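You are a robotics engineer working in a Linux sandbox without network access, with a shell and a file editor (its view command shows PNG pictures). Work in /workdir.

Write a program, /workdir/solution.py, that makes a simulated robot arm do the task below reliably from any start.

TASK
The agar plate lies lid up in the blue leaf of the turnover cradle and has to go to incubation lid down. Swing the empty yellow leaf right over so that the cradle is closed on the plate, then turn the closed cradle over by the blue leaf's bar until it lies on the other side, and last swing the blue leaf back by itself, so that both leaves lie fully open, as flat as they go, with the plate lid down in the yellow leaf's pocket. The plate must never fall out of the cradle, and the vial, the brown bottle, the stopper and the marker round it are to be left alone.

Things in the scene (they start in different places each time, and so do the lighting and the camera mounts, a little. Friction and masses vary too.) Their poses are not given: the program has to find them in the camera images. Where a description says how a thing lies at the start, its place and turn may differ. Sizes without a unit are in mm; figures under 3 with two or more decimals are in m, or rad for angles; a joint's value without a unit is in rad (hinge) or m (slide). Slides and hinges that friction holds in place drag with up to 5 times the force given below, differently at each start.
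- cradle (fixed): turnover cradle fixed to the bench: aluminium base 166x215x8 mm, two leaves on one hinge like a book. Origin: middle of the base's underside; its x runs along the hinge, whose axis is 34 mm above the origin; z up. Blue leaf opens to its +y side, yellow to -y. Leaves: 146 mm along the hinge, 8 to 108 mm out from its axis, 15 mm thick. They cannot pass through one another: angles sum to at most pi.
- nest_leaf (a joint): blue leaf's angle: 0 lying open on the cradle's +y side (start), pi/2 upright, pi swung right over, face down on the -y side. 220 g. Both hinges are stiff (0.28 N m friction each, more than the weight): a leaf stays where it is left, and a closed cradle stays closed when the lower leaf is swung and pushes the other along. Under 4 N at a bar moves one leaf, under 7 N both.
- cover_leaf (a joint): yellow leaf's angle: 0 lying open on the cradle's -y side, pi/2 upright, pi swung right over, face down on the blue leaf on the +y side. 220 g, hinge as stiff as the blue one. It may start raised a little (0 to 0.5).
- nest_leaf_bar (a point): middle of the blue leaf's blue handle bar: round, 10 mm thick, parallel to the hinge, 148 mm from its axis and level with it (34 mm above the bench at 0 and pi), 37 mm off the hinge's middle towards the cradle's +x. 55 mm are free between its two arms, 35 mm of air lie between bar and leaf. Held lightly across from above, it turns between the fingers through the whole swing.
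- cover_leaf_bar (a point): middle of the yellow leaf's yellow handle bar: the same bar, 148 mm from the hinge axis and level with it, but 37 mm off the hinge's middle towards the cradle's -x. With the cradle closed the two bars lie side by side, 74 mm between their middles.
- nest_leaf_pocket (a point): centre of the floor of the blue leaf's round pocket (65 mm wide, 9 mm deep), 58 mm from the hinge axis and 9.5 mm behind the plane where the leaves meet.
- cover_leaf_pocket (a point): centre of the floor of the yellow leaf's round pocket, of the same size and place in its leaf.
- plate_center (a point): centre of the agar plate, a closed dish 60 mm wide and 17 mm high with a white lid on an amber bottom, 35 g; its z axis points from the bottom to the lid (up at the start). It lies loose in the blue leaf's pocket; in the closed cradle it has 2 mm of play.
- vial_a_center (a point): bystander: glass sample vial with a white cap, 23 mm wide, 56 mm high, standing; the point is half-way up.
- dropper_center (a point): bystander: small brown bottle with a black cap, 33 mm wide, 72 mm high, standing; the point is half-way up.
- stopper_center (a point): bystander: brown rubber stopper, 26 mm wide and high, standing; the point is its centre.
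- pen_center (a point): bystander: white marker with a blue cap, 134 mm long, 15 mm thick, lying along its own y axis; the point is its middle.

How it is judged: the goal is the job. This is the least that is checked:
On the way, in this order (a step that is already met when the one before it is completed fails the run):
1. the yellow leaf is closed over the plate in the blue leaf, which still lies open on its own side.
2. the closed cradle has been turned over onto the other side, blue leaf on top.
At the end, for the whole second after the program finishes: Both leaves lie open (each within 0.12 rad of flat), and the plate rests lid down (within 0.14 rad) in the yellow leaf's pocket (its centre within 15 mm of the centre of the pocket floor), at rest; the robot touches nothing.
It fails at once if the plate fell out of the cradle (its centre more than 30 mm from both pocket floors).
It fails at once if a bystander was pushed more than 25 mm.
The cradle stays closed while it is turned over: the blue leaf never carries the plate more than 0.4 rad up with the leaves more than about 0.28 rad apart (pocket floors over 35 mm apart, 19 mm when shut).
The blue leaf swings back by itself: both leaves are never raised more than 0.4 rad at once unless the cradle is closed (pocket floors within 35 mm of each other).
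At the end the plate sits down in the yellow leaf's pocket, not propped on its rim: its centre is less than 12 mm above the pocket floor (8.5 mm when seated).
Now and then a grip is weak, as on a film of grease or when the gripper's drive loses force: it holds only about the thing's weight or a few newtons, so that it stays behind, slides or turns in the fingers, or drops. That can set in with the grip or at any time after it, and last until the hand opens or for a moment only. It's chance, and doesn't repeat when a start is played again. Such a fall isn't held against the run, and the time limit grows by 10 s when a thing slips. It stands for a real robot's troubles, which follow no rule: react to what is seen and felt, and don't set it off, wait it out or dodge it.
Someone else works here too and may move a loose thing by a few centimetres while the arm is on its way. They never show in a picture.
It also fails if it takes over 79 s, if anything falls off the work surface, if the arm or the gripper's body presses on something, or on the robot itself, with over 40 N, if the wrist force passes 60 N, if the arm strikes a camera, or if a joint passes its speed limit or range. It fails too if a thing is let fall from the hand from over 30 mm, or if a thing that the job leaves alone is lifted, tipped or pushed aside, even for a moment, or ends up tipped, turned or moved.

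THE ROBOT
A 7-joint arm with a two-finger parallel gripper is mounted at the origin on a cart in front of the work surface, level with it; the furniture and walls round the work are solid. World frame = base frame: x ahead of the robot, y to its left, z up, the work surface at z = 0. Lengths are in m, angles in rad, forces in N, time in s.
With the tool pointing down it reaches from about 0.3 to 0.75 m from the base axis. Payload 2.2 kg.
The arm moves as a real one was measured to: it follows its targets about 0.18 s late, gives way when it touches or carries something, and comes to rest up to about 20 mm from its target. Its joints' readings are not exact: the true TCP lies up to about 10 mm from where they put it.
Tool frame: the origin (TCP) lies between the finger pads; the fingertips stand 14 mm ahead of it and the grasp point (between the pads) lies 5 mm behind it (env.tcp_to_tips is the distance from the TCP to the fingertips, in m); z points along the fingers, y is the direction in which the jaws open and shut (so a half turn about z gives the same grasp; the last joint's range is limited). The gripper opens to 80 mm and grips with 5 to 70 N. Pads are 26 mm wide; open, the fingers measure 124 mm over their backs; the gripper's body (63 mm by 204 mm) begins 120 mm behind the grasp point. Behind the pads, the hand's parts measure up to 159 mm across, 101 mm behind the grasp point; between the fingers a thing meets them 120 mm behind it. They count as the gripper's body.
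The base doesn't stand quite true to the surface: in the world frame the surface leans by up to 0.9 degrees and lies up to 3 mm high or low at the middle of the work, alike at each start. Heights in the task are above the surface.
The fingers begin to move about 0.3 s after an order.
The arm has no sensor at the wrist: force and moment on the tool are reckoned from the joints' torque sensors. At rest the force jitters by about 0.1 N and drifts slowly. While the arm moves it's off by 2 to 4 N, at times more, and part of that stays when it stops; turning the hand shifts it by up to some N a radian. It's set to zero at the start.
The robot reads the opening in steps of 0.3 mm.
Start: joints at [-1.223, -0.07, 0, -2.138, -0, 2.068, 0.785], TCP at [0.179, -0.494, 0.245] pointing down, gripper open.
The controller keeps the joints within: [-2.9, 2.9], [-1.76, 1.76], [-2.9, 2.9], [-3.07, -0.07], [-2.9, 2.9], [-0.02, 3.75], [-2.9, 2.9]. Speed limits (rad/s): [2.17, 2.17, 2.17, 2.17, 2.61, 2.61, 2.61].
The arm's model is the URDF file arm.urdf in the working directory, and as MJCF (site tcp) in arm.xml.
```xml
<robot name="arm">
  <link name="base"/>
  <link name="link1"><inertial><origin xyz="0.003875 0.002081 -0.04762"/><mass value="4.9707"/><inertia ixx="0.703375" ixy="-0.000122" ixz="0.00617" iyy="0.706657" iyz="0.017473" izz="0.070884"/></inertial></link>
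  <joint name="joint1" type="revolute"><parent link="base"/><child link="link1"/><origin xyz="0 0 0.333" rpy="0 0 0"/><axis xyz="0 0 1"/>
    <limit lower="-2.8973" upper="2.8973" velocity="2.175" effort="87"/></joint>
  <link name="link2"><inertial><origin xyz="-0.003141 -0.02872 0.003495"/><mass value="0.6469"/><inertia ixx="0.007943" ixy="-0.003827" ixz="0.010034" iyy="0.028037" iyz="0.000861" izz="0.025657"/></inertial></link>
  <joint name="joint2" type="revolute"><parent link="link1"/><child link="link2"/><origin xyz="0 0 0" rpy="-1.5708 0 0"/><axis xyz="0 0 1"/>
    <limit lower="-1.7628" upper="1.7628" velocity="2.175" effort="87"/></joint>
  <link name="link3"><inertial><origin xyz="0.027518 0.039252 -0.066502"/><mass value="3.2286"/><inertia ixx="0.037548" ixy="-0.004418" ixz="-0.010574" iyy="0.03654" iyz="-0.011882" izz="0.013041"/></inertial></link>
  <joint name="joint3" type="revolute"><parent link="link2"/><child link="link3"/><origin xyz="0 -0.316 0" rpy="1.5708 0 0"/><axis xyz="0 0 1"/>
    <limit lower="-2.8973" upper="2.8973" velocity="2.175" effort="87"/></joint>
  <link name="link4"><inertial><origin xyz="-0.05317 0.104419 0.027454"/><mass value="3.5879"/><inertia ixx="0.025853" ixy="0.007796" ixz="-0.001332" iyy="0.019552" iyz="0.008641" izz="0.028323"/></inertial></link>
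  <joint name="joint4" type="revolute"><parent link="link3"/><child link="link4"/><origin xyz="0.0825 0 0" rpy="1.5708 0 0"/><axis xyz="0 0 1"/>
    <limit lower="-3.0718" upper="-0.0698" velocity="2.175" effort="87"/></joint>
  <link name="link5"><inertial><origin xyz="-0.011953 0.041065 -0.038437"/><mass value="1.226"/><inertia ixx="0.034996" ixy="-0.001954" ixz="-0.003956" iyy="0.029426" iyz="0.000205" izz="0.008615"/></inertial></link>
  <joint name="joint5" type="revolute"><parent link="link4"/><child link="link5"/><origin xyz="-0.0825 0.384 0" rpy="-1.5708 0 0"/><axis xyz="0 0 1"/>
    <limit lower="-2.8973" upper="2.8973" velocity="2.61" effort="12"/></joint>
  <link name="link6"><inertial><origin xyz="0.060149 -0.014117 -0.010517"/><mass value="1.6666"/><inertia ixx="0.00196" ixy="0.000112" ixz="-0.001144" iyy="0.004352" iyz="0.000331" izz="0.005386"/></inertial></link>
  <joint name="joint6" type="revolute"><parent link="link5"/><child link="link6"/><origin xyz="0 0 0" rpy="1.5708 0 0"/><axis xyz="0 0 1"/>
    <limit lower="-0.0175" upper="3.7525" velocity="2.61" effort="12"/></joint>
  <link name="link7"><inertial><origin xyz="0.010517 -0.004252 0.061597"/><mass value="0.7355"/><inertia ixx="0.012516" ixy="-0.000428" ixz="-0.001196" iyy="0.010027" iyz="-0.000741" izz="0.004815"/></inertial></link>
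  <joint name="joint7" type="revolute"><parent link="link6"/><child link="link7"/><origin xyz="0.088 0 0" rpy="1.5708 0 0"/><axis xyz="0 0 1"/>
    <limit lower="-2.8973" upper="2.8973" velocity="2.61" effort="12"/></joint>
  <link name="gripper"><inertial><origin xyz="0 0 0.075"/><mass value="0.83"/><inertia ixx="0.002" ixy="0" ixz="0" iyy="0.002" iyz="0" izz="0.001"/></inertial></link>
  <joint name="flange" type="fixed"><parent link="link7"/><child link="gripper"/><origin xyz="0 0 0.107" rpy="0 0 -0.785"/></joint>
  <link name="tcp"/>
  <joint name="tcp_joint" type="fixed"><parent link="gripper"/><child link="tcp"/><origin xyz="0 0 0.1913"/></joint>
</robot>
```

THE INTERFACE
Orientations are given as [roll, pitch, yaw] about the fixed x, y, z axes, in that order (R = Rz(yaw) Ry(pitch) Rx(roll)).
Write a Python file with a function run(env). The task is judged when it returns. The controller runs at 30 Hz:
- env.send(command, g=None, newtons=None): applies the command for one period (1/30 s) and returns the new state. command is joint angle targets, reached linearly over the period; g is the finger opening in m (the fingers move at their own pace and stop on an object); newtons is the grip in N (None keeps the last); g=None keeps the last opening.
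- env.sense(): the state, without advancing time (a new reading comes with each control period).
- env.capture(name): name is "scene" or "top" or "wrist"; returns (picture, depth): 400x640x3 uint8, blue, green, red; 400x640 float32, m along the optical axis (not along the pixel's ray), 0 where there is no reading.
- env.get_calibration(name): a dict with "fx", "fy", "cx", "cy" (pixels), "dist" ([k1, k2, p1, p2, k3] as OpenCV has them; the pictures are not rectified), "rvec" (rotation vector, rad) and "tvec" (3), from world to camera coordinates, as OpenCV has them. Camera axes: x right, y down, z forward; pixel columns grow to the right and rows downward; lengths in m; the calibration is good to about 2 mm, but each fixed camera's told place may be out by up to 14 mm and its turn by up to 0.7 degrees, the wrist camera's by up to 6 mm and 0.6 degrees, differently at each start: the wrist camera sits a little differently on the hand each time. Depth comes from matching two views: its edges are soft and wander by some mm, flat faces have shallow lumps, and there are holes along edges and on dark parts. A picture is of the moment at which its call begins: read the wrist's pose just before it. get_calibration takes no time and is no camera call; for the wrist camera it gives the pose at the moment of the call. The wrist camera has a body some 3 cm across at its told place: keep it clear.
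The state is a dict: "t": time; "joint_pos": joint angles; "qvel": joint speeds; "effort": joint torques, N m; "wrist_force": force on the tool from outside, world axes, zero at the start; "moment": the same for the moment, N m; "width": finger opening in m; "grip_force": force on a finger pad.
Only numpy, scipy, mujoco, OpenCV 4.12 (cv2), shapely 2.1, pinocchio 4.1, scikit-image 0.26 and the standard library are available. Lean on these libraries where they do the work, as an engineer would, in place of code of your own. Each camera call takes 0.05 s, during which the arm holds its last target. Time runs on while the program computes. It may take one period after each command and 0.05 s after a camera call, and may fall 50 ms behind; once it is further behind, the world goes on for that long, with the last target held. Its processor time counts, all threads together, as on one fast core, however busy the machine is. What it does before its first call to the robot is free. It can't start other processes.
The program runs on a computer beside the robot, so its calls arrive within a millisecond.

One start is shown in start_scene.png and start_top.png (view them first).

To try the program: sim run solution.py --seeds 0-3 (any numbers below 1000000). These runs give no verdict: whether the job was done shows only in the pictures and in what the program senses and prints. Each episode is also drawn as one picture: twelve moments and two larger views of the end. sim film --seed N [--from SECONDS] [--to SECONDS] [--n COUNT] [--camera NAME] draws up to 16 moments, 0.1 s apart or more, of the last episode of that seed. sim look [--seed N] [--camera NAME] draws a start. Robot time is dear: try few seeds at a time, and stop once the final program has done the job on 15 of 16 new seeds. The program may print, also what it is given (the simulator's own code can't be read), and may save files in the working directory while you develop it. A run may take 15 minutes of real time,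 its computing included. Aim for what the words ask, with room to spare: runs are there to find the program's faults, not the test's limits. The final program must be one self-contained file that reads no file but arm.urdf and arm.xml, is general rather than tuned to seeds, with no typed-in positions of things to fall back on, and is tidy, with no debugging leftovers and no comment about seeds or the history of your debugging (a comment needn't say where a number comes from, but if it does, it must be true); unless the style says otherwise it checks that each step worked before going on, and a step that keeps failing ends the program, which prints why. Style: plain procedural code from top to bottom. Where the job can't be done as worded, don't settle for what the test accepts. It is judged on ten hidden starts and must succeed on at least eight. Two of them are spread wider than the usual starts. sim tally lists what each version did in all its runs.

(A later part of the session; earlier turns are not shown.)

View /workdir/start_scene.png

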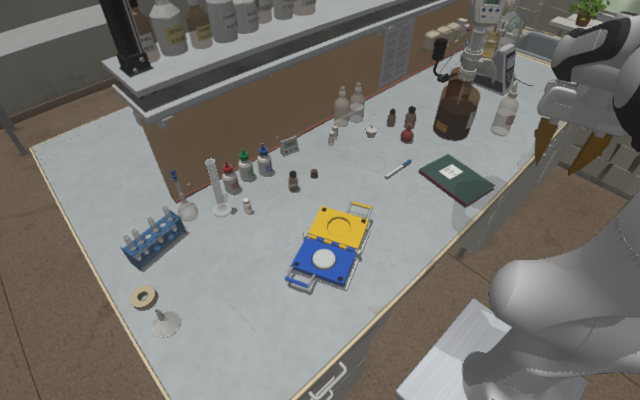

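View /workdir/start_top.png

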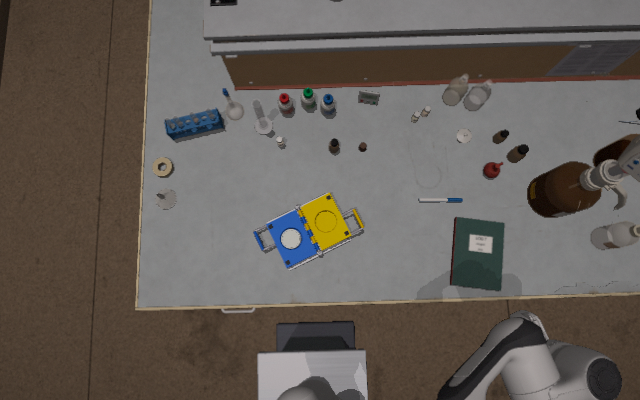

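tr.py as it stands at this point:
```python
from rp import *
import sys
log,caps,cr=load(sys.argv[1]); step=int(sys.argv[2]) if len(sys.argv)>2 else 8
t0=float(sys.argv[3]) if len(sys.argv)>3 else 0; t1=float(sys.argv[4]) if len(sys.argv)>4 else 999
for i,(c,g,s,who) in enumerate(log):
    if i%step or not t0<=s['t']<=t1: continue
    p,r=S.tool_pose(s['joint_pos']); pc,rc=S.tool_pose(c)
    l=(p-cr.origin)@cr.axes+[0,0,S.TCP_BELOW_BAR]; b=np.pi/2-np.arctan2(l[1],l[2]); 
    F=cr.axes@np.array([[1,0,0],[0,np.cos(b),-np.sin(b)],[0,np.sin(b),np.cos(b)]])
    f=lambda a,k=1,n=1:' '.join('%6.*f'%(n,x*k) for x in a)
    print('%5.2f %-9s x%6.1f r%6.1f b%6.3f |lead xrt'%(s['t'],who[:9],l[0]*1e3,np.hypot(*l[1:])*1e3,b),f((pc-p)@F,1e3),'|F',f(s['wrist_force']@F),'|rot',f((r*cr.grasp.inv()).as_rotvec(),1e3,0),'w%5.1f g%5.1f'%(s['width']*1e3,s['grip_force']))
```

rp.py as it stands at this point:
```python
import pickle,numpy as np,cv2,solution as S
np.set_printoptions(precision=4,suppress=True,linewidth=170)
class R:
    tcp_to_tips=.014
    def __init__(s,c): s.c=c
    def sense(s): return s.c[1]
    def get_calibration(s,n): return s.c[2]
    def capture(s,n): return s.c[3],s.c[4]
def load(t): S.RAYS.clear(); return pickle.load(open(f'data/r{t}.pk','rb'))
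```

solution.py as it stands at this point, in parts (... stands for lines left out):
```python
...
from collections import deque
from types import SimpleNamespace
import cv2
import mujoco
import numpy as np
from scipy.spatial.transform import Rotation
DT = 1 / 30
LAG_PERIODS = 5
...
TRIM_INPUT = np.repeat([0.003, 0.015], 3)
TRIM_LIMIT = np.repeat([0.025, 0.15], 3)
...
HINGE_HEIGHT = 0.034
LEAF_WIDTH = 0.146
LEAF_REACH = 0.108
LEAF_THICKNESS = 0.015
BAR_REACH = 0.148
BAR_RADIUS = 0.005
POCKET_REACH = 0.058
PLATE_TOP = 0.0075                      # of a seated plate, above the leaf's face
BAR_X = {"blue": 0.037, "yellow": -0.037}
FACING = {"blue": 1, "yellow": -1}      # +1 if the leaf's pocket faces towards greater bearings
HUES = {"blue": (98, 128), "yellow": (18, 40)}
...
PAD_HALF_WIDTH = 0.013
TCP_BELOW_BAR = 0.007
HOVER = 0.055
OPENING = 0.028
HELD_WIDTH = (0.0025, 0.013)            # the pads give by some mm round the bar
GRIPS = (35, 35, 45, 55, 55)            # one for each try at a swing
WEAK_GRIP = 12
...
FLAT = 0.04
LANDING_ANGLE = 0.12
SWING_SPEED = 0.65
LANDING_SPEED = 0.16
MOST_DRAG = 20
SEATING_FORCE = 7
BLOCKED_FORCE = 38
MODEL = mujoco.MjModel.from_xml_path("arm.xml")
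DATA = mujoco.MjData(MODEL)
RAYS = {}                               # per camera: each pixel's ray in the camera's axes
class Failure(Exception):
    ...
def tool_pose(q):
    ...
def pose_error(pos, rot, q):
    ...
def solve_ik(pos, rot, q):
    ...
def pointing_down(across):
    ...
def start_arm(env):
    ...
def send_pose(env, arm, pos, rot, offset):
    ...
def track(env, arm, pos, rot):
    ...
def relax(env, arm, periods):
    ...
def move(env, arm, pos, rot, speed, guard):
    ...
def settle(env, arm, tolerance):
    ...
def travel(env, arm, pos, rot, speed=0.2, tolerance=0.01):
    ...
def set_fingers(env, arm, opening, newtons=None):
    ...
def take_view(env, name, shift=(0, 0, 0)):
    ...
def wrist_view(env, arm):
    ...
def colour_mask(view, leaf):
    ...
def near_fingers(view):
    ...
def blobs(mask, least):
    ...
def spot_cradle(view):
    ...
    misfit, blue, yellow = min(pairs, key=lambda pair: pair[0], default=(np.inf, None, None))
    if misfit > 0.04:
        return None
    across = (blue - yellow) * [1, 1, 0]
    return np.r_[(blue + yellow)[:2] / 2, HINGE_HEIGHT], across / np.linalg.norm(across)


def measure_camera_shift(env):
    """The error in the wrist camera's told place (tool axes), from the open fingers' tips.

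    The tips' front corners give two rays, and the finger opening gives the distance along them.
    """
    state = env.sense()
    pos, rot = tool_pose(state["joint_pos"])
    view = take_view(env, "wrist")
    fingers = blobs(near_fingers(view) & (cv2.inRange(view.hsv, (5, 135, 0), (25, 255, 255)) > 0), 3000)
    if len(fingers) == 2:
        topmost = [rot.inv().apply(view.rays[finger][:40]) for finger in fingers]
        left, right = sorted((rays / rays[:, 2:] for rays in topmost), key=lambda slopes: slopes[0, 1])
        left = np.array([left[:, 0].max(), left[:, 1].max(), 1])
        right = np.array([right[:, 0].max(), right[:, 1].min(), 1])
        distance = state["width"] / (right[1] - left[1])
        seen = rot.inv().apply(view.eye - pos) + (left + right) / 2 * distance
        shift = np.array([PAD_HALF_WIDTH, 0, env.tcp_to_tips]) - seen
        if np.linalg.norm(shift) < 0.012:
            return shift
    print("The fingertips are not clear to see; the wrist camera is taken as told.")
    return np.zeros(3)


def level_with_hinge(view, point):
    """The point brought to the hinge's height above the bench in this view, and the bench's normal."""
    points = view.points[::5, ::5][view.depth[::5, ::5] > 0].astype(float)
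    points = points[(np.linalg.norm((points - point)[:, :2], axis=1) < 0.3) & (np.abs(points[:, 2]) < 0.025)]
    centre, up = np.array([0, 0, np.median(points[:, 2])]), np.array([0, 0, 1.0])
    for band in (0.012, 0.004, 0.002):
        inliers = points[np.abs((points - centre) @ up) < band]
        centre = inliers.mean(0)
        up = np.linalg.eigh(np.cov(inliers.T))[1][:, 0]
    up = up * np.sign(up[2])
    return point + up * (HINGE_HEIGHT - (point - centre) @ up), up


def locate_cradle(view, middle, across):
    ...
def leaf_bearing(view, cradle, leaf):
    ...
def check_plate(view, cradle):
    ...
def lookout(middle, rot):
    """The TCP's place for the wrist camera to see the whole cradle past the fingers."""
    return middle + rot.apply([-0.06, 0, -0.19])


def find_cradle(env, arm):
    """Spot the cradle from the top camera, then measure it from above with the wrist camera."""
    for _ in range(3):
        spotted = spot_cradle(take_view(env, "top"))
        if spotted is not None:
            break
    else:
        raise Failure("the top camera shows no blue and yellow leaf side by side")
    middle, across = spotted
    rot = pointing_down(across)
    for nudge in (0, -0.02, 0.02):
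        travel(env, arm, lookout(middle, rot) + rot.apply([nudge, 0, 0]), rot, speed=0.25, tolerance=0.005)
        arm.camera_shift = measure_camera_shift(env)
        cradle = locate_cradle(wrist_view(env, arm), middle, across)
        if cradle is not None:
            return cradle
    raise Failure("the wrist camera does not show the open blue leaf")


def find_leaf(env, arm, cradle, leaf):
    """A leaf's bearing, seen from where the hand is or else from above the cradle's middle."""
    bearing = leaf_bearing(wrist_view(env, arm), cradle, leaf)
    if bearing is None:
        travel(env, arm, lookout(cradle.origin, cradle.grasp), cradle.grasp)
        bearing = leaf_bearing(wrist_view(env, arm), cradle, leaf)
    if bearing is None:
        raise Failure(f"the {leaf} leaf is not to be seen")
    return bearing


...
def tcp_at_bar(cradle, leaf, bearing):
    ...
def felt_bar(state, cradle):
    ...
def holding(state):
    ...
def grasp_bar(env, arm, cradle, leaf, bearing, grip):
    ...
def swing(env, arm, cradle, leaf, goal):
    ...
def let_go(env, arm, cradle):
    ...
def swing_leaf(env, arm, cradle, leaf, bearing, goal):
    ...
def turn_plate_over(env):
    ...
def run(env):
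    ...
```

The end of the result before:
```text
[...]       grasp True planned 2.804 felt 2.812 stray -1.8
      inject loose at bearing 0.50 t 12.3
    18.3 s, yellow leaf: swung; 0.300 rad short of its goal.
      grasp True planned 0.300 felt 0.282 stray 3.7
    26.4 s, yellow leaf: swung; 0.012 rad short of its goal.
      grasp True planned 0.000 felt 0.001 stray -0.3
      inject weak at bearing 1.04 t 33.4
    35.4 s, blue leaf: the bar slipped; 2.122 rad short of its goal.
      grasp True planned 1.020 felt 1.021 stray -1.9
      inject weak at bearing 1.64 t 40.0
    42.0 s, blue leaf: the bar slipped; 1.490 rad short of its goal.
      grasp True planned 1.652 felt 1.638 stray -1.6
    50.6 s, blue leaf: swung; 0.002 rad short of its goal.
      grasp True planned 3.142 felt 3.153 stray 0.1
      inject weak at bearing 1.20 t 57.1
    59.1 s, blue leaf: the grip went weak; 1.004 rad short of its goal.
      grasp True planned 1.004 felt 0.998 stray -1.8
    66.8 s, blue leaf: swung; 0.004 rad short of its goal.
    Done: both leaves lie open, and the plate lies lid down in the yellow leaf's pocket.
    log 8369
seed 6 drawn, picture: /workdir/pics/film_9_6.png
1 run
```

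```bash
cd /workdir; python3 tr.py 8369 4 12 21 | cut -c1-150; sim film --seed 6 --from 12 --to 20 --n 12 --camera wrist; python3 -c "
from rp import *
out=[]
for t in (4427,8369,456582):
    log,caps,cr=load(t); c=caps[1]; im=c[3]; h=cv2.cvtColor(im,cv2.COLOR_BGR2HSV)
    o=im.copy(); o[cv2.inRange(h,(5,135,0),(25,255,255))>0,2]=255
    out.append(cv2.resize(np.vstack([im[208:245,260:460],o[208:245,260:460]]),None,fx=6,fy=6,interpolation=0))
    print(S.measure_camera_shift(R(c)),h[380,20],h[390,330],h[235,282],h[235,435])
    # depth check of finger profile
    v=S.take_view(R(c),'wrist'); p,r=S.tool_pose(c[1]['joint_pos']); T=r.inv().apply(v.points[(v.depth>0)&(v.depth<.19)]-p)
    k=T[(abs(T[:,2]+.04)<.02)]; k=k[k[:,0]>np.median(k[:,0])-.002]
    print('  front x',np.median(k[:,0]),'outer',[np.mean([np.percentile(sg*k[abs(k[:,2]-z)<.002,1],99) for z in np.arange(-.055,-.02,.005)]) for sg in (1,-1)])
cv2.imwrite('pics/m.png',np.vstack(out))"
```

View /workdir/pics/m.png

```text
12.10 swing     x -35.3 r 150.6 b 0.635 |lead xrt   -1.7   -0.2  -34.9 |F   -8.0    0.6    9.1 |rot      8     -2      2 w  6.6 g 35.0
12.23 swing     x -35.2 r 150.8 b 0.542 |lead xrt   -1.8   -0.3  -33.9 |F   -6.2    2.0    9.5 |rot      8     -0      2 w  6.6 g 35.0
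12.37 swing     x -35.2 r 151.0 b 0.449 |lead xrt   -1.8   -0.3  -32.8 |F   -6.3    1.4   11.4 |rot      8      1      1 w  6.6 g 35.0
12.50 swing     x -35.1 r 151.3 b 0.358 |lead xrt   -1.9   -0.3  -29.9 |F   -5.9    2.4    9.5 |rot      7      1      1 w  6.6 g 35.0
12.63 swing     x -35.1 r 151.6 b 0.273 |lead xrt   -2.0   -0.5  -25.8 |F   -6.8   -0.9    6.9 |rot      7      2      1 w  7.9 g  5.0
12.77 swing     x -37.4 r 149.0 b 0.178 |lead xrt    0.4    2.0  -17.8 |F   -4.8   -1.8    1.0 |rot      5      9     -0 w 11.4 g  0.0
12.90 swing     x -39.9 r 147.2 b 0.082 |lead xrt    2.9    3.5   -7.3 |F   -5.0    0.8    0.9 |rot      3     16     -2 w 11.4 g  0.0
13.03 swing     x -40.3 r 146.9 b 0.025 |lead xrt    3.3    3.8   -2.1 |F   -6.1   -0.7   -0.3 |rot      3     17     -3 w 11.4 g  0.0
13.17 swing     x -39.1 r 146.9 b 0.002 |lead xrt    2.1    3.7   -1.9 |F   -5.2   -0.7    0.6 |rot      3     13     -4 w 11.4 g  0.0
13.30 swing     x -38.3 r 146.9 b-0.011 |lead xrt    1.3    3.6   -3.1 |F   -5.8   -1.5    0.9 |rot      5      7     -4 w 11.4 g  0.0
13.43 swing     x -38.4 r 146.9 b-0.027 |lead xrt    1.4    3.5   -3.9 |F   -5.8   -0.9    0.7 |rot      5      3     -5 w 11.4 g  0.0
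13.57 swing     x -38.8 r 147.0 b-0.047 |lead xrt    1.8    3.3   -4.1 |F   -5.9   -2.6    1.4 |rot      5      1     -5 w 11.4 g  0.0
13.70 swing     x -38.7 r 147.3 b-0.065 |lead xrt    1.7    2.8   -4.5 |F   -7.1   -0.8    5.3 |rot      5     -1     -4 w 11.4 g  2.2
13.83 relax     x -38.2 r 148.3 b-0.074 |lead xrt   -0.1   -0.1    0.4 |F   -7.1   -0.7    5.1 |rot      4     -3     -2 w 11.4 g  1.8
13.97 relax     x -38.1 r 148.8 b-0.077 |lead xrt   -0.2   -0.7    0.9 |F   -5.9   -1.8    2.5 |rot      3     -4     -1 w 11.4 g  1.2
14.10 let_go    x -38.1 r 148.8 b-0.077 |lead xrt   -0.2   -0.7    0.9 |F   -5.9   -1.3    2.8 |rot      3     -4     -1 w 11.4 g  1.1
14.23 let_go    x -38.1 r 148.8 b-0.077 |lead xrt   -0.2   -0.7    0.9 |F   -5.7   -1.0    2.5 |rot      3     -4     -1 w 11.4 g  1.0
14.37 let_go    x -38.2 r 151.6 b-0.075 |lead xrt   -0.1   -3.4    0.6 |F   -5.2    2.7    3.8 |rot      4     -4      4 w 17.7 g  2.7
14.50 let_go    x -38.4 r 156.4 b-0.072 |lead xrt    0.2   -8.3    0.2 |F   -8.5    1.9    4.4 |rot      5     -3     13 w 26.9 g  2.5
14.63 let_go    x -38.4 r 156.8 b-0.072 |lead xrt    0.2   -8.6    0.1 |F   -9.1    3.9    5.7 |rot      5     -3     14 w 27.8 g  3.7
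14.77 track     x -38.5 r 157.3 b-0.071 |lead xrt    0.1   -0.9    2.1 |F   -6.6   -0.9    3.6 |rot      5     -3     14 w 27.8 g  1.1
14.90 track     x -38.5 r 157.6 b-0.071 |lead xrt    0.2   -2.6   11.0 |F   -6.0   -0.5    2.6 |rot      5     -3      7 w 28.1 g  0.4
15.03 track     x -38.4 r 157.4 b-0.066 |lead xrt    0.2   -4.1   27.2 |F   -5.9   -1.5   -0.4 |rot      5     -1      4 w 28.1 g  0.0
15.17 track     x -37.8 r 156.2 b-0.019 |lead xrt   -0.3   -2.2   37.8 |F   -6.2   -1.2   -1.1 |rot      3      7      3 w 28.1 g  0.0
15.30 track     x -35.2 r 156.3 b 0.085 |lead xrt   -4.5    1.9   33.0 |F   -5.0   -1.9   -1.1 |rot      2      5      2 w 28.1 g  0.0
15.43 track     x -33.8 r 158.3 b 0.197 |lead xrt   -7.8    3.4   19.3 |F   -4.9    0.6   -0.6 |rot      3     -1      1 w 28.1 g  0.0
15.57 track     x -33.7 r 160.8 b 0.270 |lead xrt   -9.1    1.6    5.8 |F   -6.1    0.3    0.4 |rot      3     -4      1 w 28.1 g  0.0
15.75 track     x -35.8 r 161.1 b 0.282 |lead xrt   -7.1    1.2    2.4 |F   -4.7    1.3   -0.9 |rot      2     -3      0 w 28.1 g  0.0
15.88 track     x -38.1 r 160.5 b 0.274 |lead xrt   -3.3    4.4   12.6 |F   -3.2   -0.5   -0.5 |rot      1      1      0 w 28.1 g  0.0
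16.02 track     x -38.4 r 160.9 b 0.281 |lead xrt   -2.5    9.9   31.7 |F   -3.7   -1.4   -1.4 |rot      0      2      0 w 28.1 g  0.0
16.15 track     x -39.3 r 163.9 b 0.340 |lead xrt   -0.2   17.8   49.0 |F   -7.2   -0.9   -0.7 |rot     -1      9      1 w 28.1 g  0.0
16.28 track     x -36.9 r 173.3 b 0.473 |lead xrt   -2.7   25.4   49.2 |F   -6.8   -2.8   -1.9 |rot     -2      9      1 w 28.1 g  0.0
16.42 track     x -34.5 r 189.7 b 0.624 |lead xrt   -6.9   28.0   38.9 |F   -4.9   -1.6   -0.5 |rot     -1      2      1 w 28.1 g  0.0
16.55 track     x -36.1 r 208.1 b 0.742 |lead xrt   -5.1   27.6   29.8 |F   -5.4   -0.2   -1.3 |rot     -0     -3      1 w 28.1 g  0.0
16.68 track     x -38.4 r 225.5 b 0.826 |lead xrt   -0.6   25.8   22.8 |F   -6.3    0.1    0.8 |rot     -1     -4      1 w 28.1 g  0.0
16.82 track     x -38.2 r 241.0 b 0.886 |lead xrt    0.5   19.4   14.5 |F   -6.5   -1.7    0.0 |rot     -1     -5      1 w 28.1 g  0.0
16.95 track     x -36.4 r 252.0 b 0.922 |lead xrt   -1.9    7.5    6.0 |F   -6.0    0.3    0.5 |rot     -0     -7      1 w 28.1 g  0.0
17.08 track     x -35.5 r 255.0 b 0.932 |lead xrt   -5.1   -4.4   10.3 |F   -5.0   -0.9   -0.4 |rot     -0     -7      1 w 28.1 g  0.0
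17.22 track     x -36.5 r 252.4 b 0.943 |lead xrt   -7.2  -16.2   25.4 |F   -5.3    0.0   -1.8 |rot     -0     -3     -7 w 28.1 g  0.0
17.35 track     x -37.0 r 242.2 b 0.994 |lead xrt  -11.5  -21.0   35.9 |F   -4.1    1.5   -1.6 |rot     -2     -1    -17 w 28.1 g  0.0
17.48 track     x -39.5 r 225.7 b 1.094 |lead xrt  -14.4  -13.8   36.3 |F   -5.0    0.7   -0.6 |rot     -2      4    -13 w 28.1 g  0.0
17.62 track     x -44.0 r 211.4 b 1.218 |lead xrt  -14.4   -4.2   32.3 |F   -5.6   -0.3   -0.9 |rot     -2      8    -11 w 28.1 g  0.0
17.75 track     x -49.3 r 203.7 b 1.339 |lead xrt  -12.3    0.6   29.3 |F   -5.6    1.0   -0.3 |rot     -1      7     -9 w 28.1 g  0.0
17.88 track     x -54.1 r 200.8 b 1.450 |lead xrt   -9.2    2.0   24.3 |F   -4.8    1.4   -0.4 |rot     -1      4     -6 w 28.1 g  0.0
18.02 track     x -58.7 r 199.6 b 1.545 |lead xrt   -4.3    3.4   12.7 |F   -6.4   -0.5   -0.1 |rot     -1      3     -5 w 28.1 g  0.0
18.15 track     x -61.9 r 199.4 b 1.602 |lead xrt    1.1    3.3   -0.5 |F   -6.3    0.1    0.4 |rot     -1      3     -6 w 28.1 g  0.0
18.33 track     x -62.1 r 199.4 b 1.605 |lead xrt    3.0    1.8   -4.0 |F   -5.9    2.0   -0.4 |rot     -1      4     -4 w 28.1 g  0.0
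18.47 track     x -61.7 r 199.4 b 1.598 |lead xrt    4.8   -4.9  -11.4 |F   -6.2    1.4    0.7 |rot     -1      4     -1 w 28.1 g  0.0
18.60 track     x -60.8 r 197.1 b 1.572 |lead xrt    7.5  -15.6  -23.8 |F   -6.6    0.9    1.5 |rot     -1      5     10 w 28.1 g  0.0
18.73 track     x -57.3 r 188.5 b 1.501 |lead xrt    7.4  -20.0  -34.5 |F   -6.0    1.2    3.0 |rot     -1      2     17 w 28.1 g  0.0
18.87 track     x -53.4 r 176.2 b 1.371 |lead xrt    6.7  -15.2  -37.4 |F   -6.3   -0.2    1.1 |rot     -1      1     11 w 28.1 g  0.0
19.00 track     x -50.1 r 166.9 b 1.206 |lead xrt    7.4   -8.3  -36.6 |F   -6.2   -0.4    1.4 |rot     -1      3      9 w 28.1 g  0.0
19.13 track     x -46.6 r 162.6 b 1.038 |lead xrt    7.6   -2.1  -36.2 |F   -4.8    0.2    0.4 |rot     -1      2      7 w 28.1 g  0.0
19.27 track     x -43.3 r 162.9 b 0.876 |lead xrt    7.3    3.4  -32.5 |F   -6.1   -0.2    1.8 |rot     -1      1      5 w 28.1 g  0.0
19.40 track     x -40.4 r 166.7 b 0.732 |lead xrt    6.8    6.0  -22.5 |F   -5.7   -0.2    1.9 |rot     -1      2      4 w 28.1 g  0.0
19.53 track     x -38.4 r 171.1 b 0.627 |lead xrt    5.7    4.6   -7.5 |F   -5.4   -0.0    0.5 |rot     -2      3      4 w 28.1 g  0.0
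19.67 track     x -37.9 r 172.7 b 0.576 |lead xrt    5.7    3.3    4.8 |F   -5.0   -0.2    1.2 |rot     -2      6      4 w 28.1 g  0.0
19.80 track     x -37.6 r 172.5 b 0.572 |lead xrt    5.9    3.6    7.5 |F   -5.4   -0.1    2.5 |rot     -2      5      4 w 28.1 g  0.0
19.93 track     x -37.2 r 172.5 b 0.573 |lead xrt    5.5    3.2    8.6 |F   -5.6    0.1    2.6 |rot     -2      4      4 w 28.1 g  0.0
20.07 track     x -36.7 r 172.3 b 0.577 |lead xrt    5.0    3.4    8.9 |F   -5.7    1.2    0.6 |rot     -2      3      3 w 28.1 g  0.0
20.20 track     x -36.4 r 172.0 b 0.583 |lead xrt    4.5    4.0    8.5 |F   -5.4    1.3    1.2 |rot     -1      2      1 w 28.1 g  0.0
20.33 track     x -36.0 r 172.1 b 0.588 |lead xrt    3.8    4.3    8.1 |F   -6.2    0.6    1.0 |rot     -1     -0      0 w 28.1 g  0.0
20.47 track     x -35.7 r 172.4 b 0.591 |lead xrt    3.2    4.1    8.0 |F   -6.7    0.6    0.6 |rot     -1     -1      0 w 28.1 g  0.0
20.60 track     x -35.5 r 172.6 b 0.593 |lead xrt    2.6    2.7    6.2 |F   -7.0   -0.4    1.8 |rot     -1     -2      0 w 28.1 g  0.0
20.73 track     x -35.5 r 172.4 b 0.594 |lead xrt    2.1   -0.2    1.4 |F   -6.7   -0.2    0.8 |rot     -1     -2     -0 w 28.1 g  0.0
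20.87 track     x -35.5 r 172.1 b 0.594 |lead xrt    1.8   -5.4   -7.0 |F   -6.4   -0.5    1.7 |rot     -1     -2     -1 w 28.1 g  0.0
21.00 track     x -35.7 r 170.0 b 0.576 |lead xrt    1.7   -9.2  -13.6 |F   -6.6    0.3    2.6 |rot     -0     -3     -1 w 28.1 g  0.0
picture: /workdir/pics/part_0_6.png
[0.0033 0.0034 0.0031] [13 78 59] [ 12 105 100] [ 15 178  66] [ 16 150  75]
  front x 0.008983125649777837 outer [np.float64(0.06310910036550808), np.float64(0.06804511011042799)]
[ 0.0013 -0.0023  0.006 ] [16 85 39] [135   6 158] [ 17 203  44] [ 17 208  38]
  front x 0.011314707991750859 outer [np.float64(0.0678218312437143), np.float64(0.06082663791037595)]
[-0.0033 -0.002  -0.    ] [13 55 42] [14 69 92] [ 17 214  56] [ 16 234  36]
  front x 0.015495816480033266 outer [np.float64(0.06835617735033249), np.float64(0.06409286337005116)]
```

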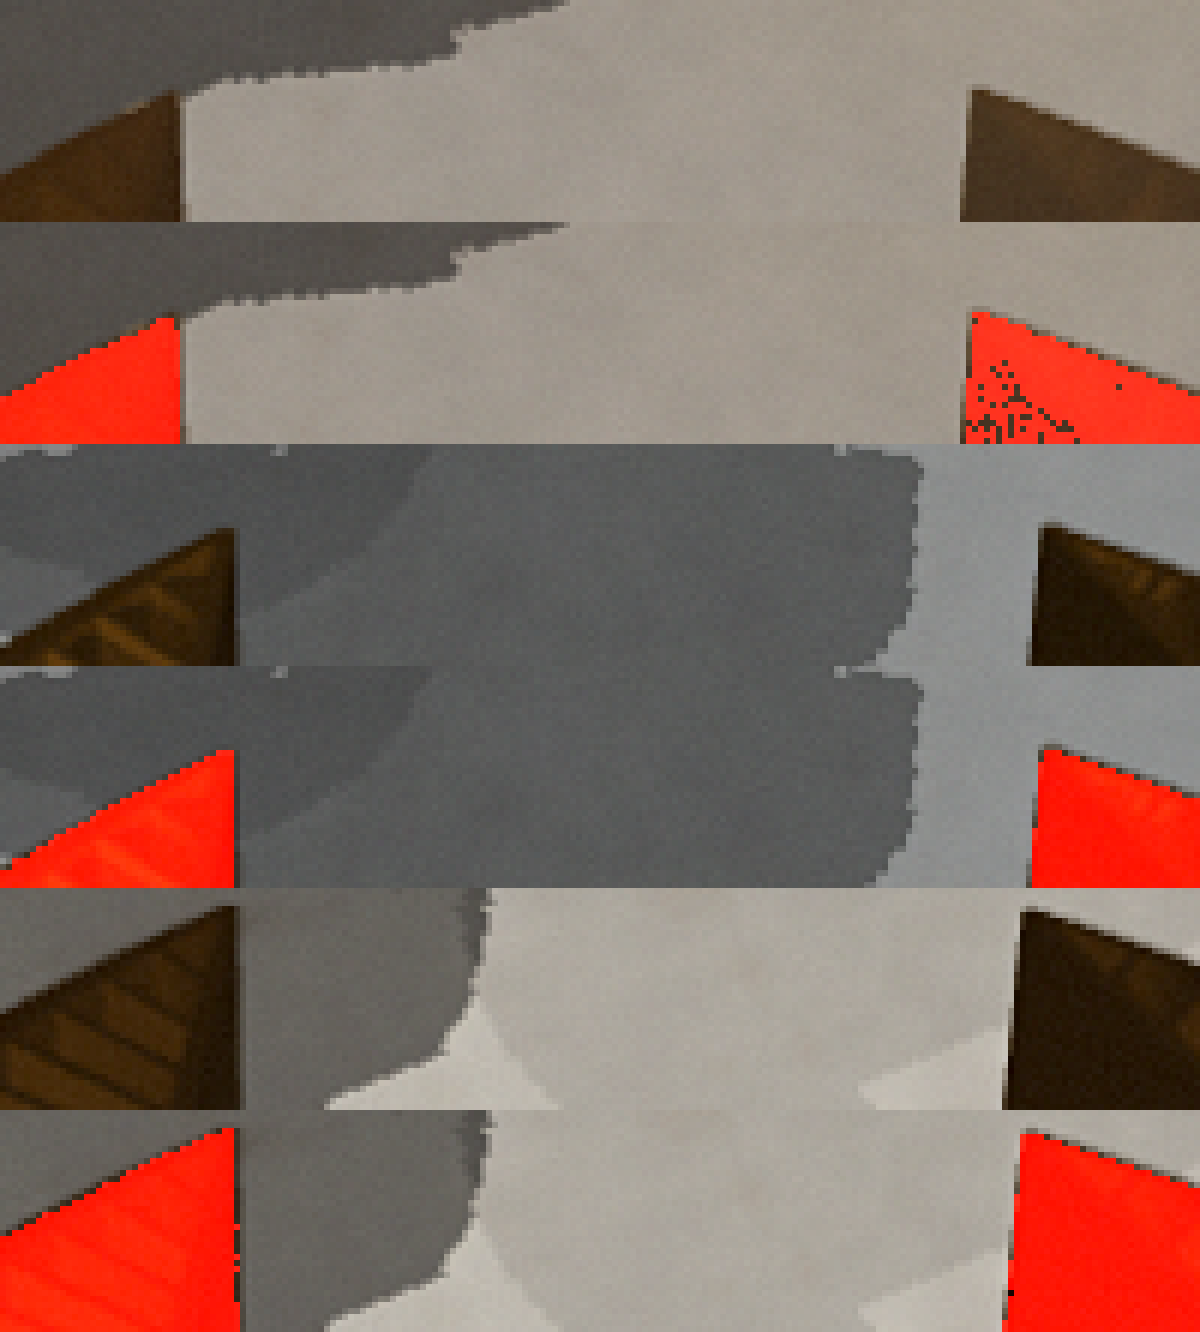

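```bash
cd /workdir; python3 - <<'E'
s=open('solution.py').read()
a=s.index("def measure_camera_shift"); b=s.index("def level_with_hinge")
s=s[:a]+'''def measure_camera_shift(env):
    """The error in the wrist camera's told place (tool axes); None if the fingertips are unclear.

    The open fingers' front corners give two rays, and the opening gives the distance along them.
    """
    state = env.sense()
    pos, rot = tool_pose(state["joint_pos"])
    pixel = 1 / env.get_calibration("wrist")["fx"]
    view = take_view(env, "wrist")
    brown = cv2.inRange(view.hsv, (5, 120, 0), (25, 255, 255)) > 0
    fingers = blobs(brown & near_fingers(view), 3000)
    if len(fingers) != 2:
        return None
    topmost = [rot.inv().apply(view.rays[finger][:40]) for finger in fingers]
    left, right = sorted((rays / rays[:, 2:] for rays in topmost), key=lambda slopes: slopes[0, 1])
    left = np.array([left[:, 0].max(), left[:, 1].max(), 1])
    right = np.array([right[:, 0].max(), right[:, 1].min(), 1])
    gap = right[1] - left[1] - 1.3 * pixel      # the outermost pixels' centres lie inside the edges
    seen = rot.inv().apply(view.eye - pos) + (left + right) / 2 * state["width"] / gap
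    shift = np.array([PAD_HALF_WIDTH, 0, env.tcp_to_tips]) - seen
    return shift if abs(left[0] - right[0]) < 4 * pixel and np.linalg.norm(shift) < 0.011 else None


'''+s[b:]
a=s.index("    for nudge in"); b=s.index("def find_leaf")
s=s[:a]+'''    shift = cradle = None
    for nudge in (0, 0.025, -0.02):
        travel(env, arm, lookout(middle, rot) + rot.apply([nudge, 0, 0]), rot, speed=0.25, tolerance=0.005)
        if shift is None:
            shift = measure_camera_shift(env)
        if shift is not None:
            arm.camera_shift = shift
        cradle = locate_cradle(wrist_view(env, arm), middle, across)
        if cradle is not None and shift is not None:
            break
    if cradle is None:
        raise Failure("the wrist camera does not show the open blue leaf")
    if shift is None:
        print("The fingertips are not clear to see; the wrist camera's place is taken as told.")
    return cradle


'''+s[b:]
open('solution.py','w').write(s)
E
python3 -c "
from rp import *
for t in (4427,8369,456582):
    log,caps,cr=load(t); print(S.measure_camera_shift(R(caps[1])))"
sim run solution.py --seeds 100-105
```

```text
[0.0036 0.0032 0.0013]
[ 0.0019 -0.0025  0.0044]
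[-0.0028 -0.0022 -0.0018]
seed 100: ran (43.78 s)
  peaks (forces smoothed over 0.04 s; joint_speed as a share of its limit): {'wrist_N': 16.97, 'joint_speed': 0.33}
  printed:
    16.3 s, yellow leaf: swung; 0.012 rad short of its goal.
    28.6 s, blue leaf: swung; 0.002 rad short of its goal.
    39.8 s, blue leaf: swung; 0.004 rad short of its goal.
    Done: both leaves lie open, and the plate lies lid down in the yellow leaf's pocket.
seed 101: ran (43.62 s)
  peaks (forces smoothed over 0.04 s; joint_speed as a share of its limit): {'wrist_N': 23.97, 'joint_speed': 0.35}
  printed:
    15.6 s, yellow leaf: swung; 0.012 rad short of its goal.
    28.7 s, blue leaf: swung; 0.002 rad short of its goal.
    39.7 s, blue leaf: swung; 0.004 rad short of its goal.
    Done: both leaves lie open, and the plate lies lid down in the yellow leaf's pocket.
seed 102: ran (48.05 s)
  peaks (forces smoothed over 0.04 s; joint_speed as a share of its limit): {'wrist_N': 19.14, 'joint_speed': 0.39}
  printed:
    19.5 s, yellow leaf: swung; 0.012 rad short of its goal.
    32.8 s, blue leaf: swung; 0.002 rad short of its goal.
    44.1 s, blue leaf: swung; 0.004 rad short of its goal.
    Done: both leaves lie open, and the plate lies lid down in the yellow leaf's pocket.
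seed 103: ran (47.35 s)
  peaks (forces smoothed over 0.04 s; joint_speed as a share of its limit): {'wrist_N': 22.56, 'joint_speed': 0.33}
  printed:
    The fingertips are not clear to see; the wrist camera's place is taken as told.
    19.1 s, yellow leaf: swung; 0.012 rad short of its goal.
    32.0 s, blue leaf: swung; 0.002 rad short of its goal.
    43.4 s, blue leaf: swung; 0.004 rad short of its goal.
    Done: both leaves lie open, and the plate lies lid down in the yellow leaf's pocket.
seed 104: ran (44.12 s)
  peaks (forces smoothed over 0.04 s; joint_speed as a share of its limit): {'wrist_N': 18.61, 'joint_speed': 0.41}
  printed:
    16.3 s, yellow leaf: swung; 0.004 rad short of its goal.
    28.9 s, blue leaf: swung; 0.002 rad short of its goal.
    40.1 s, blue leaf: swung; -0.004 rad short of its goal.
    Done: both leaves lie open, and the plate lies lid down in the yellow leaf's pocket.
seed 105: ran (45.38 s)
  peaks (forces smoothed over 0.04 s; joint_speed as a share of its limit): {'wrist_N': 18.46, 'joint_speed': 0.38}
  printed:
    17.8 s, yellow leaf: swung; 0.004 rad short of its goal.
    30.1 s, blue leaf: swung; 0.010 rad short of its goal.
    41.4 s, blue leaf: swung; -0.004 rad short of its goal.
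    Done: both leaves lie open, and the plate lies lid down in the yellow leaf's pocket.
seed 100 drawn, picture: /workdir/pics/film_15_100.png
seed 101 drawn, picture: /workdir/pics/film_15_101.png
seed 102 drawn, picture: /workdir/pics/film_15_102.png
seed 103 drawn, picture: /workdir/pics/film_15_103.png
seed 104 drawn, picture: /workdir/pics/film_15_104.png
seed 105 drawn, picture: /workdir/pics/film_15_105.png
6 run
```

```bash
cd /workdir; (cat solution.py; echo "FAULTS=[]
def turn_plate_over(env): find_cradle(env,start_arm(env))"; cat devtail.py) > short.py; sim run short.py --seeds 102-103 | tee o.txt; python3 -c "
from rp import *
import re
out=[]
for t in re.findall(r'log (\d+)',open('o.txt').read()):
    log,caps,cr=load(t); c=caps[1]; im=c[3]; h=cv2.cvtColor(im,cv2.COLOR_BGR2HSV)
    v=S.take_view(R(c),'wrist'); o=im.copy(); m=(cv2.inRange(h,(5,120,0),(25,255,255))>0)&S.near_fingers(v); o[m,2]=255
    print([b.sum() for b in S.blobs(m,200)],h[232,280:295].tolist(),h[232,420:440].tolist())
    out.append(np.hstack([im,o])); out.append(cv2.resize(np.vstack([im[205:250,250:463],o[205:250,250:463]]),(1280,540),interpolation=0))
cv2.imwrite('pics/m.png',np.vstack(out))"
```

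View /workdir/pics/m.png

```text
seed 102: ran (7.68 s)
  peaks (forces smoothed over 0.04 s; joint_speed as a share of its limit): {'wrist_N': 0.99, 'joint_speed': 0.39}
  printed:
      shift None
      cradle [0.5617 0.1265 0.0312] [0.9207 0.3901 0.0143]
      shift None
      cradle [0.5622 0.1268 0.0312] [0.9181 0.396  0.0146]
      shift [-0.0009 -0.0001 -0.0046]
      cradle [0.5608 0.1263 0.0359] [0.9198 0.3922 0.014 ]
    log 1104
seed 103: ran (7.15 s)
  peaks (forces smoothed over 0.04 s; joint_speed as a share of its limit): {'wrist_N': 1.07, 'joint_speed': 0.33}
  printed:
      shift None
      cradle [ 0.5778 -0.0942  0.0387] [0.9983 0.0569 0.0144]
      shift None
      cradle [ 0.5778 -0.094   0.0387] [0.9981 0.0592 0.0144]
      shift None
      cradle [ 0.5776 -0.0944  0.0387] [0.9983 0.0558 0.0139]
    The fingertips are not clear to see; the wrist camera's place is taken as told.
    log 4486
seed 102 drawn, picture: /workdir/pics/film_17_102.png
seed 103 drawn, picture: /workdir/pics/film_17_103.png
2 run
[np.int64(21088), np.int64(19259)] [[16, 203, 83], [17, 210, 113], [17, 212, 118], [17, 213, 120], [17, 216, 118], [16, 208, 114], [18, 226, 97], [17, 211, 86], [16, 215, 82], [17, 211, 86], [16, 207, 79], [16, 204, 65], [16, 206, 52], [16, 208, 54], [16, 221, 53]] [[90, 4, 58], [40, 6, 122], [150, 2, 157], [19, 39, 110], [15, 220, 59], [15, 219, 63], [16, 218, 62], [18, 217, 61], [16, 208, 65], [16, 206, 62], [16, 203, 64], [15, 202, 63], [16, 211, 64], [17, 209, 61], [16, 203, 64], [17, 209, 61], [17, 214, 62], [17, 230, 60], [17, 214, 62], [18, 234, 62]]
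[np.int64(19647), np.int64(18536)] [[17, 78, 65], [14, 112, 48], [14, 101, 48], [14, 104, 54], [12, 98, 52], [14, 99, 54], [16, 101, 58], [14, 111, 62], [13, 109, 63], [17, 112, 57], [13, 90, 54], [15, 113, 54], [14, 109, 56], [15, 111, 60], [16, 106, 58]] [[80, 8, 96], [60, 5, 94], [60, 3, 96], [60, 5, 96], [90, 5, 96], [30, 3, 94], [0, 0, 97], [75, 5, 95], [60, 3, 97], [60, 5, 96], [60, 5, 98], [18, 42, 73], [21, 140, 42], [18, 146, 42], [15, 130, 47], [17, 119, 43], [18, 130, 49], [16, 119, 47], [18, 124, 41], [16, 122, 46]]
```

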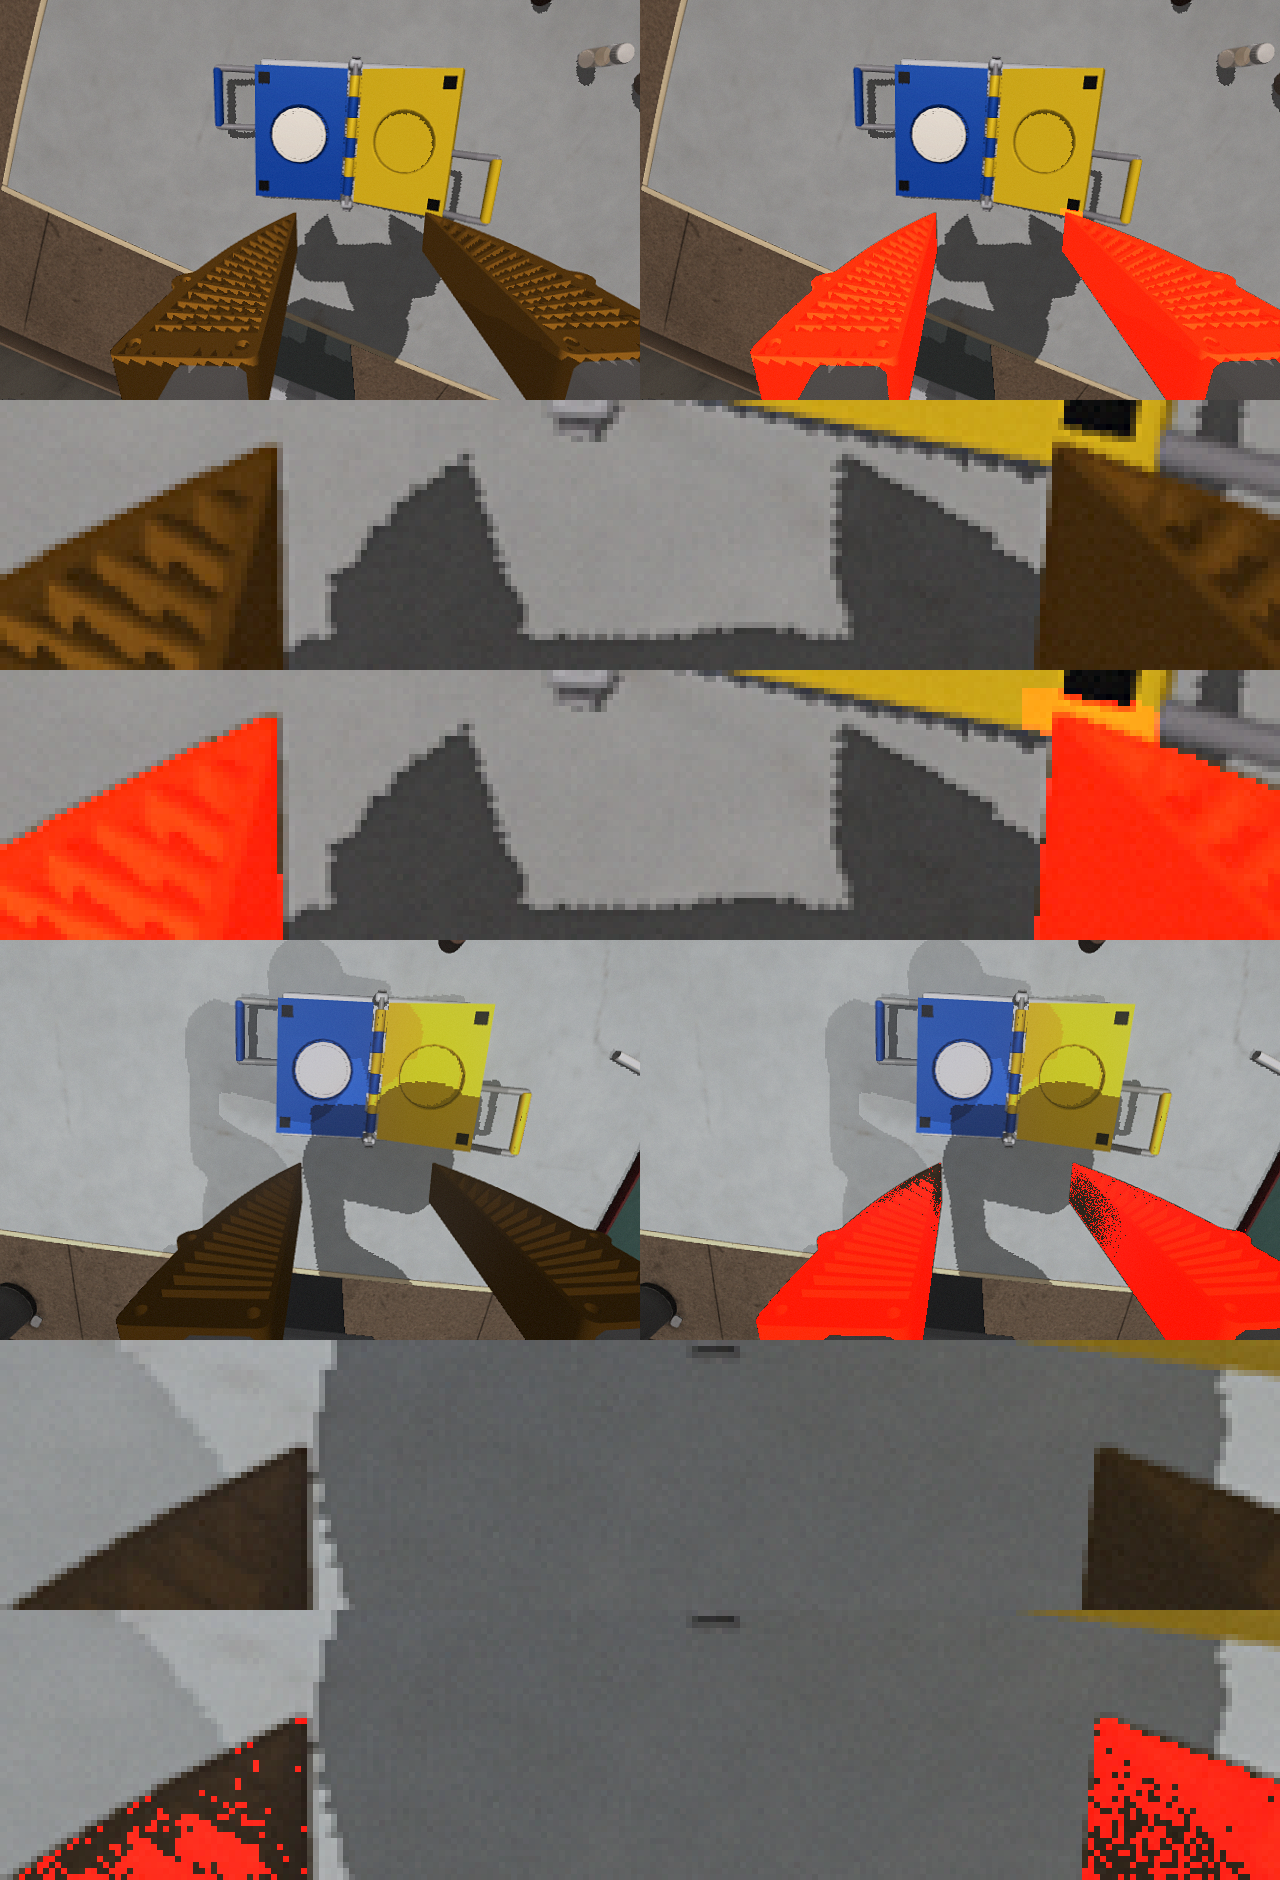

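```bash
cd /workdir; python3 - <<'E'
s=open('solution.py').read()
s=s.replace("(5, 120, 0), (25, 255, 255)","(5, 70, 0), (21, 255, 255)").replace("- 1.3 * pixel      #","- pixel            #")
s=s.replace("[-0.06, 0, -0.19]","[-0.07, 0, -0.19]").replace("(0, 0.025, -0.02)","(0, -0.015, 0.03)")
s=s.replace('''        cradle = locate_cradle(wrist_view(env, arm), middle, across)
        if cradle is not None and shift is not None:
''','''        located = locate_cradle(wrist_view(env, arm), middle, across)
        cradle = located or cradle
        if located is not None and shift is not None:
''')
open('solution.py','w').write(s)
E
python3 -c "
from rp import *
for t in (4427,8369,456582,1104,4486):
    log,caps,cr=load(t); print(t,[S.measure_camera_shift(R(c)) for c in caps[1:7] if c[1]['width']>.07])"
sim run solution.py --seeds 200-207
```

```text
4427 [array([0.0038, 0.0034, 0.0006]), array([0.0038, 0.0034, 0.0006]), array([0.0038, 0.0034, 0.0006])]
8369 [array([ 0.0019, -0.0025,  0.0045]), array([ 0.0018, -0.0025,  0.0046]), array([ 0.0018, -0.0025,  0.0046])]
456582 [array([-0.0025, -0.0027, -0.0028]), array([-0.0025, -0.0027, -0.0028])]
1104 [array([-0.0013, -0.    , -0.0043]), array([-0.0013, -0.    , -0.0043]), array([-0.0013, -0.    , -0.0043]), array([-0.0013, -0.    , -0.0043]), array([-0.0013, -0.    , -0.0043]), array([-0.0013, -0.    , -0.0043])]
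4486 [array([ 0.0039, -0.0034,  0.0006]), array([ 0.0039, -0.0034,  0.0006]), array([ 0.0039, -0.0034,  0.0005]), array([ 0.0048, -0.0032, -0.002 ]), array([ 0.0039, -0.0034,  0.0006]), array([ 0.0039, -0.0034,  0.0006])]
seed 200: ran (44.92 s)
  peaks (forces smoothed over 0.04 s; joint_speed as a share of its limit): {'wrist_N': 15.26, 'joint_speed': 0.44}
  printed:
    17.1 s, yellow leaf: swung; 0.012 rad short of its goal.
    29.5 s, blue leaf: swung; 0.002 rad short of its goal.
    40.9 s, blue leaf: swung; 0.004 rad short of its goal.
    Done: both leaves lie open, and the plate lies lid down in the yellow leaf's pocket.
seed 201: ran (43.05 s)
  peaks (forces smoothed over 0.04 s; joint_speed as a share of its limit): {'wrist_N': 14.4, 'joint_speed': 0.37}
  printed:
    15.6 s, yellow leaf: swung; 0.012 rad short of its goal.
    28.2 s, blue leaf: swung; 0.010 rad short of its goal.
    39.0 s, blue leaf: swung; 0.004 rad short of its goal.
    Done: both leaves lie open, and the plate lies lid down in the yellow leaf's pocket.
seed 202: ran (43.92 s)
  peaks (forces smoothed over 0.04 s; joint_speed as a share of its limit): {'wrist_N': 19.28, 'joint_speed': 0.32}
  printed:
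    16.2 s, yellow leaf: swung; 0.004 rad short of its goal.
    28.8 s, blue leaf: swung; 0.002 rad short of its goal.
    40.0 s, blue leaf: swung; 0.004 rad short of its goal.
    Done: both leaves lie open, and the plate lies lid down in the yellow leaf's pocket.
seed 203: ran (45.02 s)
  peaks (forces smoothed over 0.04 s; joint_speed as a share of its limit): {'wrist_N': 17.32, 'joint_speed': 0.34}
  printed:
    16.8 s, yellow leaf: swung; 0.004 rad short of its goal.
    29.5 s, blue leaf: swung; 0.002 rad short of its goal.
    41.0 s, blue leaf: swung; 0.004 rad short of its goal.
    Done: both leaves lie open, and the plate lies lid down in the yellow leaf's pocket.
seed 204: ran (43.92 s)
  peaks (forces smoothed over 0.04 s; joint_speed as a share of its limit): {'wrist_N': 23.38, 'joint_speed': 0.43}
  printed:
    16.4 s, yellow leaf: swung; 0.012 rad short of its goal.
    28.9 s, blue leaf: swung; 0.002 rad short of its goal.
    39.9 s, blue leaf: swung; 0.004 rad short of its goal.
    Done: both leaves lie open, and the plate lies lid down in the yellow leaf's pocket.
seed 205: ran (44.55 s)
  peaks (forces smoothed over 0.04 s; joint_speed as a share of its limit): {'wrist_N': 19.68, 'joint_speed': 0.33}
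  printed:
    16.5 s, yellow leaf: swung; 0.004 rad short of its goal.
    29.3 s, blue leaf: swung; 0.002 rad short of its goal.
    40.5 s, blue leaf: swung; 0.004 rad short of its goal.
    Done: both leaves lie open, and the plate lies lid down in the yellow leaf's pocket.
seed 206: ran (45.62 s)
  peaks (forces smoothed over 0.04 s; joint_speed as a share of its limit): {'wrist_N': 20.66, 'joint_speed': 0.46}
  printed:
    17.6 s, yellow leaf: swung; 0.004 rad short of its goal.
    30.3 s, blue leaf: swung; 0.010 rad short of its goal.
    41.6 s, blue leaf: swung; -0.004 rad short of its goal.
    Done: both leaves lie open, and the plate lies lid down in the yellow leaf's pocket.
seed 207: ran (43.58 s)
  peaks (forces smoothed over 0.04 s; joint_speed as a share of its limit): {'wrist_N': 19.43, 'joint_speed': 0.42}
  printed:
    16.1 s, yellow leaf: swung; 0.012 rad short of its goal.
    28.6 s, blue leaf: swung; 0.002 rad short of its goal.
    39.6 s, blue leaf: swung; 0.004 rad short of its goal.
    Done: both leaves lie open, and the plate lies lid down in the yellow leaf's pocket.
seed 200 drawn, picture: /workdir/pics/film_25_200.png
seed 201 drawn, picture: /workdir/pics/film_25_201.png
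seed 202 drawn, picture: /workdir/pics/film_25_202.png
seed 203 drawn, picture: /workdir/pics/film_25_203.png
seed 204 drawn, picture: /workdir/pics/film_25_204.png
seed 205 drawn, picture: /workdir/pics/film_25_205.png
seed 206 drawn, picture: /workdir/pics/film_25_206.png
seed 207 drawn, picture: /workdir/pics/film_25_207.png
8 run
```

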